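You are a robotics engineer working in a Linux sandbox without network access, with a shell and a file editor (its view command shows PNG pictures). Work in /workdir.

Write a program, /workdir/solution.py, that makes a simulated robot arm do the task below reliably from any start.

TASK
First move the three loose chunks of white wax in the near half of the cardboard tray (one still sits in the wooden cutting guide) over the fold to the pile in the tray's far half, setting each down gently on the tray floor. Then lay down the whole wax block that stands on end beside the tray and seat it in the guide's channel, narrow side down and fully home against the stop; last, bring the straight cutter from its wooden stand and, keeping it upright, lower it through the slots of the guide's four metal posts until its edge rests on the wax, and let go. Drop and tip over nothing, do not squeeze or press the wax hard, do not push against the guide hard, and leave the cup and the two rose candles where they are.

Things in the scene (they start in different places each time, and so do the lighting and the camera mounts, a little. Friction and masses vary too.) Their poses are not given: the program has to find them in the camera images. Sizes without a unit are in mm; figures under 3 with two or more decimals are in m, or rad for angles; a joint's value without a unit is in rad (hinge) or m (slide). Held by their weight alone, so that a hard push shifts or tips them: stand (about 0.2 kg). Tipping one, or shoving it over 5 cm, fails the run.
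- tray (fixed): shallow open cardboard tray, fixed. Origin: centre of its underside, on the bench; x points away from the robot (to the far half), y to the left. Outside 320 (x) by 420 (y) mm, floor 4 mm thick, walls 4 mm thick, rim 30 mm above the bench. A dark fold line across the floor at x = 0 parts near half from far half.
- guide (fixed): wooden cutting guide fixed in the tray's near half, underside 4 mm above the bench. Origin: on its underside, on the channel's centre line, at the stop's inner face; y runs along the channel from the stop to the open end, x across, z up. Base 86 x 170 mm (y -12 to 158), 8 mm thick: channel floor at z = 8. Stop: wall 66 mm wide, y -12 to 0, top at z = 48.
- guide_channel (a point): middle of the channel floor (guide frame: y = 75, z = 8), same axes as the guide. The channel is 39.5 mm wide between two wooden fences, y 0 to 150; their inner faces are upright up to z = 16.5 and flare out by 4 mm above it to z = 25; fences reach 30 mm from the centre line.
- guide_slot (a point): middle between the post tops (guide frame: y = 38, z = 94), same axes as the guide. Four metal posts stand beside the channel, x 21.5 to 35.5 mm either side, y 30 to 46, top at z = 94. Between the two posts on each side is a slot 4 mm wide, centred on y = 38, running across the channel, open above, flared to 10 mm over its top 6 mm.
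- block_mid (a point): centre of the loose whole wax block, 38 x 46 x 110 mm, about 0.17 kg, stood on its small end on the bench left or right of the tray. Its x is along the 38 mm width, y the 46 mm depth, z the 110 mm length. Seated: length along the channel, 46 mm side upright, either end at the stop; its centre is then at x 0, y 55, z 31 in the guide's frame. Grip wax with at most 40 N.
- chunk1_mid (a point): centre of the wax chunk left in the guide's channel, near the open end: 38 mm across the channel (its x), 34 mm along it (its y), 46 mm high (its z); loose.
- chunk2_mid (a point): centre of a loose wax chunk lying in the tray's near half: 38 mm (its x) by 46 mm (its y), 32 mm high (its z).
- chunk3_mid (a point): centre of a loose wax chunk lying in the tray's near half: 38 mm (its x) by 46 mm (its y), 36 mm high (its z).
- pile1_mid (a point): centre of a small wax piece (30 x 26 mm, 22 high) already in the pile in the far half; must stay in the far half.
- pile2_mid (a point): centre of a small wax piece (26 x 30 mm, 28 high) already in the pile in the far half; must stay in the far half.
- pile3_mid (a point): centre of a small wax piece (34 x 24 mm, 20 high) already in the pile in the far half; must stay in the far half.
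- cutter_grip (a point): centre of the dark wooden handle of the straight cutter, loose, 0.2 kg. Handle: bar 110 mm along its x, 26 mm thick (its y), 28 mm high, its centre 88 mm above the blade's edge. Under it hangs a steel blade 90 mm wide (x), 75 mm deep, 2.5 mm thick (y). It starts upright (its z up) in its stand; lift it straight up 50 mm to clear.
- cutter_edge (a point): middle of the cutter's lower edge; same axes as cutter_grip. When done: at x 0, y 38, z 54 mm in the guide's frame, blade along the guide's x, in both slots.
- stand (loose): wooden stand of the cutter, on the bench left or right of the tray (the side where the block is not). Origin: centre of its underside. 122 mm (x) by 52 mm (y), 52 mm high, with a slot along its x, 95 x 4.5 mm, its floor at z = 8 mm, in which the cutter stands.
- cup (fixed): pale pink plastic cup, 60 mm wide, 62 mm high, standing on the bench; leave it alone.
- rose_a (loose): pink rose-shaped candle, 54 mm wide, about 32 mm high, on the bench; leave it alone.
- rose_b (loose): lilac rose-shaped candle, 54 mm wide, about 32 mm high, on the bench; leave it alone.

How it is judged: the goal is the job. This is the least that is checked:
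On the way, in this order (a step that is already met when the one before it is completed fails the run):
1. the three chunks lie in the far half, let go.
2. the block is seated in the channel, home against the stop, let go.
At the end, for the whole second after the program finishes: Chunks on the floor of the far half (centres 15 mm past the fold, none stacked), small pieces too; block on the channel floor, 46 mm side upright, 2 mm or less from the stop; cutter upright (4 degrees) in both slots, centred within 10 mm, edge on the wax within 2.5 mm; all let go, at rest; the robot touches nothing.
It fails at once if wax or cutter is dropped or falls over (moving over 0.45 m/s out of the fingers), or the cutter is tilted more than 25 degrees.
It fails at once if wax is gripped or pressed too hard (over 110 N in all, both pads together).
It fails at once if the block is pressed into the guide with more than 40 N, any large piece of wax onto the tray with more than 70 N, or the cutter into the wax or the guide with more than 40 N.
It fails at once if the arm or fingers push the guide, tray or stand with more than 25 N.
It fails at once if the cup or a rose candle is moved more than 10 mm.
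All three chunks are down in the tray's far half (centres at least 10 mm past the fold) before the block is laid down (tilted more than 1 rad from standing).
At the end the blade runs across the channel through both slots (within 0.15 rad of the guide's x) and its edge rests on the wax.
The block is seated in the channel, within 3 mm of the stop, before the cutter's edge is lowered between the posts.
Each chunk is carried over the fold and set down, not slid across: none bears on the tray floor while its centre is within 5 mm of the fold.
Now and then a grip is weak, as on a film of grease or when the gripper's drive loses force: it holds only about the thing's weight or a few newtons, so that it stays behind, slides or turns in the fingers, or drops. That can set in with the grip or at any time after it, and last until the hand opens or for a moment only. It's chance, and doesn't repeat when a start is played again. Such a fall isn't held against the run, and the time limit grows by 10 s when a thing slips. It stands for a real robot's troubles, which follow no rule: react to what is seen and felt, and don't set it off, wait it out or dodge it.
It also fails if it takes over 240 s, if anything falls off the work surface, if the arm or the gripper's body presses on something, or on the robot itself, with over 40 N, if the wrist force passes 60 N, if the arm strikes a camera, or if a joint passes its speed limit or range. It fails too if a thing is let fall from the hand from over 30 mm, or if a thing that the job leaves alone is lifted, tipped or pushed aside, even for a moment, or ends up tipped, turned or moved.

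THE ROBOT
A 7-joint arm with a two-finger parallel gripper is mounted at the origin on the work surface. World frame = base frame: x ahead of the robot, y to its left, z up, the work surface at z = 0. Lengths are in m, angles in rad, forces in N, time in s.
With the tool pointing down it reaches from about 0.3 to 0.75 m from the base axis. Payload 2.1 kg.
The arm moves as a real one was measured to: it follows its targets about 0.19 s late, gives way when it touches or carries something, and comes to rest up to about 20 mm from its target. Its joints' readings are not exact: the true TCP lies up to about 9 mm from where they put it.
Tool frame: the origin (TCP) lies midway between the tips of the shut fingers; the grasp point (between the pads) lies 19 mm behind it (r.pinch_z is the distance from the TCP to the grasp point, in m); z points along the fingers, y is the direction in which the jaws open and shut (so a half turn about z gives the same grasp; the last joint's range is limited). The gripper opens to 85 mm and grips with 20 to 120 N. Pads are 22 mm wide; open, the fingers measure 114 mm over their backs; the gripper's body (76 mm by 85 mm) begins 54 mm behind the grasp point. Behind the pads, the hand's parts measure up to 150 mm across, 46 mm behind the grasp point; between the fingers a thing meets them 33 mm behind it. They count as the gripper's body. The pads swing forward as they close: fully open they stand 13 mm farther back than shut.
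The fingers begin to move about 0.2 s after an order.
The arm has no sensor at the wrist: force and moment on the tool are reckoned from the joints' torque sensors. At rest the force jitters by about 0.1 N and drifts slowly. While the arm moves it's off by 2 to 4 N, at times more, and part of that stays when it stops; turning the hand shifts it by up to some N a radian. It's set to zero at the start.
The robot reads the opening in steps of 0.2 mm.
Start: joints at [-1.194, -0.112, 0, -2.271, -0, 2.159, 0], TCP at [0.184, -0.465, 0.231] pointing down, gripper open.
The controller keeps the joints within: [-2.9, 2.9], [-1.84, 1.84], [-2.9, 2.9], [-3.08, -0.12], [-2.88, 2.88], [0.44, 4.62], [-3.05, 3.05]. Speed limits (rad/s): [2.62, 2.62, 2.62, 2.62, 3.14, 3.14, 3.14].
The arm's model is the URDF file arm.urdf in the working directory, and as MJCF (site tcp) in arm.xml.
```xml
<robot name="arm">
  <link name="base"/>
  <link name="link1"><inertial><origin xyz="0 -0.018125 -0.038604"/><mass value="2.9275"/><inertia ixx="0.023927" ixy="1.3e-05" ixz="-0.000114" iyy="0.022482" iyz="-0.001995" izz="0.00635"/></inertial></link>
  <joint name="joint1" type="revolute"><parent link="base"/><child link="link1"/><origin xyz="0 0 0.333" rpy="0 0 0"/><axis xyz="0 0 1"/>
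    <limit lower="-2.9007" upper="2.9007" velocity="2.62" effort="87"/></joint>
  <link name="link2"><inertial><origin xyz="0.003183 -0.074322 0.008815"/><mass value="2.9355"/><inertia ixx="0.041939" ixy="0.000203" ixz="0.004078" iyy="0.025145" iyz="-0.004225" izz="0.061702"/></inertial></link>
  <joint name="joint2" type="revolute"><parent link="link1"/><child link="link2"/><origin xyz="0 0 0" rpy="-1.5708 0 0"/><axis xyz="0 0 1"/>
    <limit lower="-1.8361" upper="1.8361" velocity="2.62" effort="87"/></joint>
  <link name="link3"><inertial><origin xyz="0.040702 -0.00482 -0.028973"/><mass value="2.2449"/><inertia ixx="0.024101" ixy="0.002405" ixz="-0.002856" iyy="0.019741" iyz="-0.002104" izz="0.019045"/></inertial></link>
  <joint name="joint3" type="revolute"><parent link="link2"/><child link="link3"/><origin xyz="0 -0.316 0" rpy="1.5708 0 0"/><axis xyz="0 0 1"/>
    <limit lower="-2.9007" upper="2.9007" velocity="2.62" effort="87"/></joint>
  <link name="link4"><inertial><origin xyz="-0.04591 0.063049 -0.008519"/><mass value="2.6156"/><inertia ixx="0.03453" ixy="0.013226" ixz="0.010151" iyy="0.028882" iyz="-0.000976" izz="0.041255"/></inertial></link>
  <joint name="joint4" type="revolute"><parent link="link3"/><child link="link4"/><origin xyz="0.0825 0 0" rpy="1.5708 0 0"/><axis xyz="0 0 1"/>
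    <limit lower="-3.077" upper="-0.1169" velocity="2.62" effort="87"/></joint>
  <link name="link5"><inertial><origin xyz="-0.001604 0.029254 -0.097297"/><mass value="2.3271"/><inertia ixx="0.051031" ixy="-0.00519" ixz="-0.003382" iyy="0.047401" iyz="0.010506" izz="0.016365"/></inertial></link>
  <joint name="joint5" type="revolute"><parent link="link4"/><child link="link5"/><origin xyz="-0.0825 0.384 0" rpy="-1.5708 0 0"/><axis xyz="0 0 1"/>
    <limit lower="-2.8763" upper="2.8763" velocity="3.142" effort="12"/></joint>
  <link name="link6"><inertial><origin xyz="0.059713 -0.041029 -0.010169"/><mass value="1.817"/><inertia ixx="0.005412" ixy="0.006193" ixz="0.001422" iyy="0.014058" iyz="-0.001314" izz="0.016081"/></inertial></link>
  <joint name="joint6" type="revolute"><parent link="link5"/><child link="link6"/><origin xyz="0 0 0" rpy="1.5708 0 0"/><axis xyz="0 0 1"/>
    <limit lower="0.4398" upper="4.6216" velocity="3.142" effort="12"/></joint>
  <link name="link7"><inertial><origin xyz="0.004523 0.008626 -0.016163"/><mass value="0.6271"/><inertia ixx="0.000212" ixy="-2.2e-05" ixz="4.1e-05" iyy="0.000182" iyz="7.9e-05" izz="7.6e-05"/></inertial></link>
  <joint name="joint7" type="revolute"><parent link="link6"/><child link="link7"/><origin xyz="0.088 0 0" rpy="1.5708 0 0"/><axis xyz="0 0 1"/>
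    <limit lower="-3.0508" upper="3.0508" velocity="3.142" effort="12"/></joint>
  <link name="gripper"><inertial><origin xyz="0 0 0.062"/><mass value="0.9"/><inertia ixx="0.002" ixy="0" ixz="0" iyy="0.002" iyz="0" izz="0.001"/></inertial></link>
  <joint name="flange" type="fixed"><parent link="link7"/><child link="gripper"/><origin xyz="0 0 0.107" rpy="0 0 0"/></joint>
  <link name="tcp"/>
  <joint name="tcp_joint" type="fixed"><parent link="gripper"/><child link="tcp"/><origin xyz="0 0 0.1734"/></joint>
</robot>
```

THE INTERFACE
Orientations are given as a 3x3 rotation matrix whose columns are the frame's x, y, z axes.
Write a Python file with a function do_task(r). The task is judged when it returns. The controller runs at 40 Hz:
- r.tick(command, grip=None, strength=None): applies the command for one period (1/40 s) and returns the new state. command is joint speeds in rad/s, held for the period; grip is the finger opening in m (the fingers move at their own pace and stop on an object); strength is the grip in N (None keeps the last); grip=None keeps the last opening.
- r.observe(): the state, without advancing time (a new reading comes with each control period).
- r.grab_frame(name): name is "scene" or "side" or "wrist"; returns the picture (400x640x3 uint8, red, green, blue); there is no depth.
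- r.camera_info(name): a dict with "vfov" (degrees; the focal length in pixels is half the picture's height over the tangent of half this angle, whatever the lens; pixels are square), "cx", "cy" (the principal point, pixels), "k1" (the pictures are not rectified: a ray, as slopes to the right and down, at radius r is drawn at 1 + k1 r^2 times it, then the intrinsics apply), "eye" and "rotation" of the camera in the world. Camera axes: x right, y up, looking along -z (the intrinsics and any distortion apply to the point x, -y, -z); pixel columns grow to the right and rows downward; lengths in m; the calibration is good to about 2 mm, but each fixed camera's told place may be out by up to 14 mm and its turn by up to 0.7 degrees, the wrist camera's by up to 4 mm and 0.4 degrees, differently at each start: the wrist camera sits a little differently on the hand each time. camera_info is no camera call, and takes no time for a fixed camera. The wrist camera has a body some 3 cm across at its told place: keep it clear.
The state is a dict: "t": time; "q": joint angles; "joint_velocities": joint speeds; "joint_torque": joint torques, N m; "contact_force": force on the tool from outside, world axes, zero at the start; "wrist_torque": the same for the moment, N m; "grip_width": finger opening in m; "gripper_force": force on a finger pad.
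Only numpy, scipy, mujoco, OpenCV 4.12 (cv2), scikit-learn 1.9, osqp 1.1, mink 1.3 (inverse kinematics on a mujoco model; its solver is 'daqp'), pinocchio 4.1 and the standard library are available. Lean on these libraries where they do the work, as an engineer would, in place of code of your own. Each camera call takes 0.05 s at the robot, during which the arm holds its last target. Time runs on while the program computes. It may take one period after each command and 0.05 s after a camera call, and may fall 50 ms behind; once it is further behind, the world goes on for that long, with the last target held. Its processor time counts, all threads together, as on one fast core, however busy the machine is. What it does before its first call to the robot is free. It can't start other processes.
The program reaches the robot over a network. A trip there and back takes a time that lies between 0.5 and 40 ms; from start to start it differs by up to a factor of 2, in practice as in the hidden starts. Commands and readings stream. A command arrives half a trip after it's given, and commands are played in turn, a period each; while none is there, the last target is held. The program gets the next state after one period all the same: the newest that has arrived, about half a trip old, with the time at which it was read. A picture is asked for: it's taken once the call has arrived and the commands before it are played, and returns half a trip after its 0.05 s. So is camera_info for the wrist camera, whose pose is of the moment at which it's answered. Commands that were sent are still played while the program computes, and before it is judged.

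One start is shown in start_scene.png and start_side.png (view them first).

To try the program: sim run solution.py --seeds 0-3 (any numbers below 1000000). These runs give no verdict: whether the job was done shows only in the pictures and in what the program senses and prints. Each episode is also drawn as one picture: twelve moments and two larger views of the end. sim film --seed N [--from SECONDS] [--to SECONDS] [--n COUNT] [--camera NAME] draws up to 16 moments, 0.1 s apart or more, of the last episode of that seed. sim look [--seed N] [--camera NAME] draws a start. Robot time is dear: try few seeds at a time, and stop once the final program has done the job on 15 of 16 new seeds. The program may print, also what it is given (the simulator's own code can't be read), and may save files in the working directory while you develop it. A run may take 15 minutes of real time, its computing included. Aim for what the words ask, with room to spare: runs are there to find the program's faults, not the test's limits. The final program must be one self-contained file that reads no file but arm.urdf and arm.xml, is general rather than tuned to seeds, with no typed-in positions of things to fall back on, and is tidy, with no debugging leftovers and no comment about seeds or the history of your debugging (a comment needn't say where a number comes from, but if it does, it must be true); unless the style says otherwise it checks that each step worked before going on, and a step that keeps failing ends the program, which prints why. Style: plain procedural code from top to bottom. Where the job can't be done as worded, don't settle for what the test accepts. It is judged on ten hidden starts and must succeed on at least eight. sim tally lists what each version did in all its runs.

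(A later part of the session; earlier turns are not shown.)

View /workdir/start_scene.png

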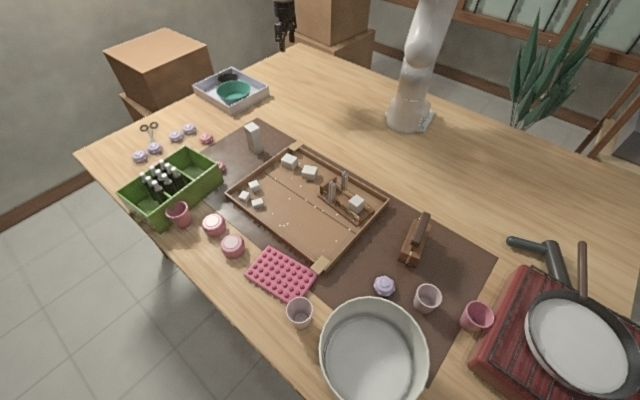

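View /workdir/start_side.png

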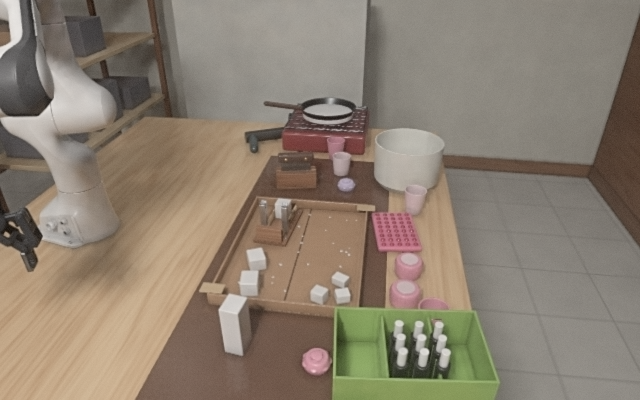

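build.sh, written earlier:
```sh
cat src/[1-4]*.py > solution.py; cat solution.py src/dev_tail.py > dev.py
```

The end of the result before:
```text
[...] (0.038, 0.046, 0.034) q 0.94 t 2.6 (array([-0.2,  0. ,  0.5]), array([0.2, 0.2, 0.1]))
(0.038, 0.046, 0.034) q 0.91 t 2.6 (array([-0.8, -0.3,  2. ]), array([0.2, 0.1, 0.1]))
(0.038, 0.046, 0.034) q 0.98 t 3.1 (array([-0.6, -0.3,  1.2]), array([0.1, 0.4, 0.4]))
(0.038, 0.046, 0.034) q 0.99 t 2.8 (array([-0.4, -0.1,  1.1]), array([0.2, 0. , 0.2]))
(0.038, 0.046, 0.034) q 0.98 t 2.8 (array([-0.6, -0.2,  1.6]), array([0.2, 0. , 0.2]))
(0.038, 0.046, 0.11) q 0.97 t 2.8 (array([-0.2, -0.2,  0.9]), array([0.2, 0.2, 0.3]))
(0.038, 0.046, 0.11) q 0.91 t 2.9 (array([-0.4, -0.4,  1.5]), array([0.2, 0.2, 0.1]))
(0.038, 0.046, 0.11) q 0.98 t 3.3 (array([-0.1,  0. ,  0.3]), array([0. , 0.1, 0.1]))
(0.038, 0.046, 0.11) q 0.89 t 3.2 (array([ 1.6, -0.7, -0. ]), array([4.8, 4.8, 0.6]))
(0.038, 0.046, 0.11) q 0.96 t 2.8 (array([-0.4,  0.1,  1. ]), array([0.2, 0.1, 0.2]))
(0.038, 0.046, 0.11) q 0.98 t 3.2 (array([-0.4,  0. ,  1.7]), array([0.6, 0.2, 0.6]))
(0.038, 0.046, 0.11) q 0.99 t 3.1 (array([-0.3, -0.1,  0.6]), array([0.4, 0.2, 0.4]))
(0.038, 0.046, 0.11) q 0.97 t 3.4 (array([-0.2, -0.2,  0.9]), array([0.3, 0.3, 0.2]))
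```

```bash
cd /workdir; cat > src/inj1.py <<'E'

_n=dict(take=0,lift=0,conf=0)
_take,_lift,_sd=take,lift_off,set_down
def take(hand,width,strength):
    _n['take']+=1; k=_n['take']; hand=hand.copy()
    if k in (5,6):   # mis-grasp the block, as if it had pivoted
        T=tool_pose(hand)@make_pose((0,0,-PINCH))@make_pose(rotvec=(0,-.35,0))@make_pose((0,0,PINCH+.0)); hand=hand_of(T); print('INJ pivot',hand)
    if k in (8,9): hand[2]+=.011; print('INJ high')
    ok=_take(hand,width,strength)
    if k==1:
        print('INJ stay behind'); w=rig.held_width; rig.held_width=None; rig.opening=w+.006; wait(.5); _move(shifted(rig.hand,[0,0,.03]),.1); rig.opening=0.; rig.held_width=w
    return ok
def lift_off(h,f):
    _n['lift']+=1
    if _n['lift'] in (2,5): print('INJ bypass'); return _lift(h,lambda:False)
    return _lift(h,f)
_conf=confirm
def confirm(item):
    _n['conf']+=1
    if _n['conf']==6: print('INJ wrong belief'); item.pose=make_pose((0,.06,0))@item.pose
    return _conf(item)
E
cat > src/inj2.py <<'E'

_seat=seat_block
def seat_block():
    b=world.block; flat=b.pose[1,3]<0; print('INJ lay on bench, flat',flat)
    g=block_grasps(b)
    if flat:
        f=np.array([0,-1,-1])/2**.5; tool=make_pose(np.array([0,.014,.025])+PINCH*f); tool[:3,:3]=np.c_[np.cross([-1,0,0],f),[-1,0,0],f]
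        g=[(b.pose@t@level_pose(0,0,0,np.pi/2)@tool,.046,-.001*abs(hand_of(b.pose@t@level_pose(0,0,0,np.pi/2)@tool)[3])) for t in HALF_TURNS]
    held=take_wax(b,g); hand=np.array([0,0,0,.5 if flat else 2.,-np.pi/4]); hand=shifted(hand,np.r_[world.block_home[:2]+[-.02,0],.019 if flat else .023]-(tool_pose(hand)@held)[:3,3])
    carry(hand,(held,BLOCK),obstacles(b)); set_down(hand); let_go(); find_again(b); print(b.pose)
    _seat()
E
sh build.sh; cat dev.py src/inj1.py > i1.py; cat dev.py src/inj2.py > i2.py; (sim run i1.py --seeds 5 > o1.txt; sim run i2.py --seeds 0-1 > o2.txt); cat o1.txt o2.txt
```

```text
seed 5: ran (154.52 s, 3.24 s of it while the program computed)
  peaks (forces smoothed over 0.04 s; joint_speed as a share of its limit): {'wrist_N': 5.94, 'joint_speed': 0.51}
  printed:
      14.1 s  camera calibrated on 82 pairs of marks, to 0.08 mm
    INJ stay behind
      22.7 s  the guide chunk slipped out
              35.7 touched miss [ 0.3 -0.4  9.2] Fpk [ 3.2  0.7 11.5]
      37.9 s  the guide chunk lies in the far half
              48.9 touched miss [1.  0.3 9.7] Fpk [2.5 1.5 6.6]
    INJ wrong belief
      51.2 s  searching for the first loose chunk
      56.5 s  the first loose chunk lies in the far half
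              69.3 touched miss [ 0.6 -0.4  9.8] Fpk [3.6 0.9 8.7]
      71.6 s  the second loose chunk lies in the far half
    INJ pivot [ 0.4922 -0.327   0.063   1.3892  0.4354]
      78.3 s  the block has moved 82 mm in the fingers
      78.3 s  the grip does not hold: putting it back
              79.3 arrived miss [-0.3  0.3  2.3] Fpk [0.7 1.  1.4]
      81.3 s  the block is not seated
      83.5 s  the block is not seated
    INJ pivot [ 0.492  -0.3265  0.063   1.4002  0.4354]
    INJ bypass
      92.6 s  the block has moved 33 mm in the fingers
      92.6 s  standing the block up for a fresh grasp
              100.7 touched miss [-0.2 -0.7  6.8] Fpk [2.  1.2 9.5]
     102.7 s  the block is not seated
              117.7 touched miss [0.3 0.5 9.3] Fpk [2.8 1.3 5.4]
              119.1 touched miss [ 2.9 15.6  1. ] Fpk [3.  6.3 5.8]
     121.2 s  the block is seated, 0.3 mm from the stop
    INJ high
     129.9 s  the grip does not hold: putting it back
              131.1 arrived miss [-0.8 -0.9  0.8] Fpk [1.1 0.9 2.5]
    INJ high
    INJ bypass
              147.5 touched miss [ 1.8  0.3 21.5] Fpk [2.5 1.5 6.5]
     152.9 s  the cutter rests on the wax, 2.1 mm off centre
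     152.9 s  done
    WEAK [22.15] [22.725] 0.0
    log 8174
seed 5 drawn, picture: /workdir/pics/film_11_5.png
1 run
seed 0: ran (136.68 s, 3.39 s of it while the program computed)
  peaks (forces smoothed over 0.04 s; joint_speed as a share of its limit): {'wrist_N': 5.98, 'joint_speed': 0.51}
  printed:
      14.2 s  camera calibrated on 96 pairs of marks, to 0.08 mm
              30.2 touched miss [ 0.4 -0.   9.2] Fpk [ 3.4  1.1 14.6]
      32.4 s  the guide chunk lies in the far half
              43.3 touched miss [ 1.  -0.2  9.5] Fpk [2.  0.9 8.6]
      45.6 s  the first loose chunk lies in the far half
              58.3 touched miss [ 0.6 -0.2  9.6] Fpk [1.8 0.7 8.7]
      60.6 s  the second loose chunk lies in the far half
    INJ lay on bench, flat True
              72.7 touched miss [ 0.9 -0.4  9.5] Fpk [0.8 1.3 6.4]
      74.7 s  searching for the block
    [[ 0.     -0.4831  0.8756  0.4915]
     [ 0.      0.8756  0.4831 -0.3365]
     [-1.      0.      0.      0.019 ]
     [ 0.      0.      0.      1.    ]]
      87.3 s  standing the block up for a fresh grasp
              93.3 touched miss [ 1.5 -1.4 10. ] Fpk [1.6 1.1 4.2]
      95.3 s  the block is not seated
              110.5 touched miss [0.6 0.4 8.9] Fpk [2.5 1.2 6.8]
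              111.9 touched miss [ 0.2 16.6  0.8] Fpk [1.9 6.6 3.9]
     114.0 s  the block is seated, 0.4 mm from the stop
              129.9 touched miss [ 2.2  0.7 10.3] Fpk [ 1.6  2.1 14.9]
     135.0 s  the cutter rests on the wax, 2.6 mm off centre
     135.0 s  done
    log 1691
seed 1: ran (121.07 s, 3.11 s of it while the program computed)
  peaks (forces smoothed over 0.04 s; joint_speed as a share of its limit): {'wrist_N': 5.71, 'joint_speed': 0.52}
  printed:
      14.2 s  camera calibrated on 95 pairs of marks, to 0.09 mm
              30.6 touched miss [ 0.4 -0.3  9.2] Fpk [ 5.7  1.3 16.7]
      32.8 s  the guide chunk lies in the far half
              44.2 touched miss [ 0.4 -0.2  9.5] Fpk [ 3.9  1.2 17.2]
      46.5 s  the first loose chunk lies in the far half
              57.2 touched miss [ 0.5 -0.3  9.4] Fpk [1.6 0.7 4. ]
      59.5 s  the second loose chunk lies in the far half
    INJ lay on bench, flat False
              71.5 touched miss [0.4 0.8 9.4] Fpk [1.1 1.1 3.8]
      73.5 s  searching for the block
    [[ 0.9124 -0.      0.4093  0.4773]
     [ 0.4093  0.     -0.9124  0.317 ]
     [-0.      1.      0.      0.023 ]
     [ 0.      0.      0.      1.    ]]
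              94.3 touched miss [0.8 0.4 8.7] Fpk [1.4 3.1 8.9]
              95.7 touched miss [ 0.3 16.7  0.7] Fpk [1.5 5.9 4.1]
      97.8 s  the block is seated, 0.4 mm from the stop
              114.3 touched miss [2.6 0.2 9.9] Fpk [1.6 2.1 6.2]
     119.4 s  the cutter rests on the wax, 0.7 mm off centre
     119.4 s  done
    log 2253
seed 0 drawn, picture: /workdir/pics/film_13_0.png
seed 1 drawn, picture: /workdir/pics/film_13_1.png
2 run
```

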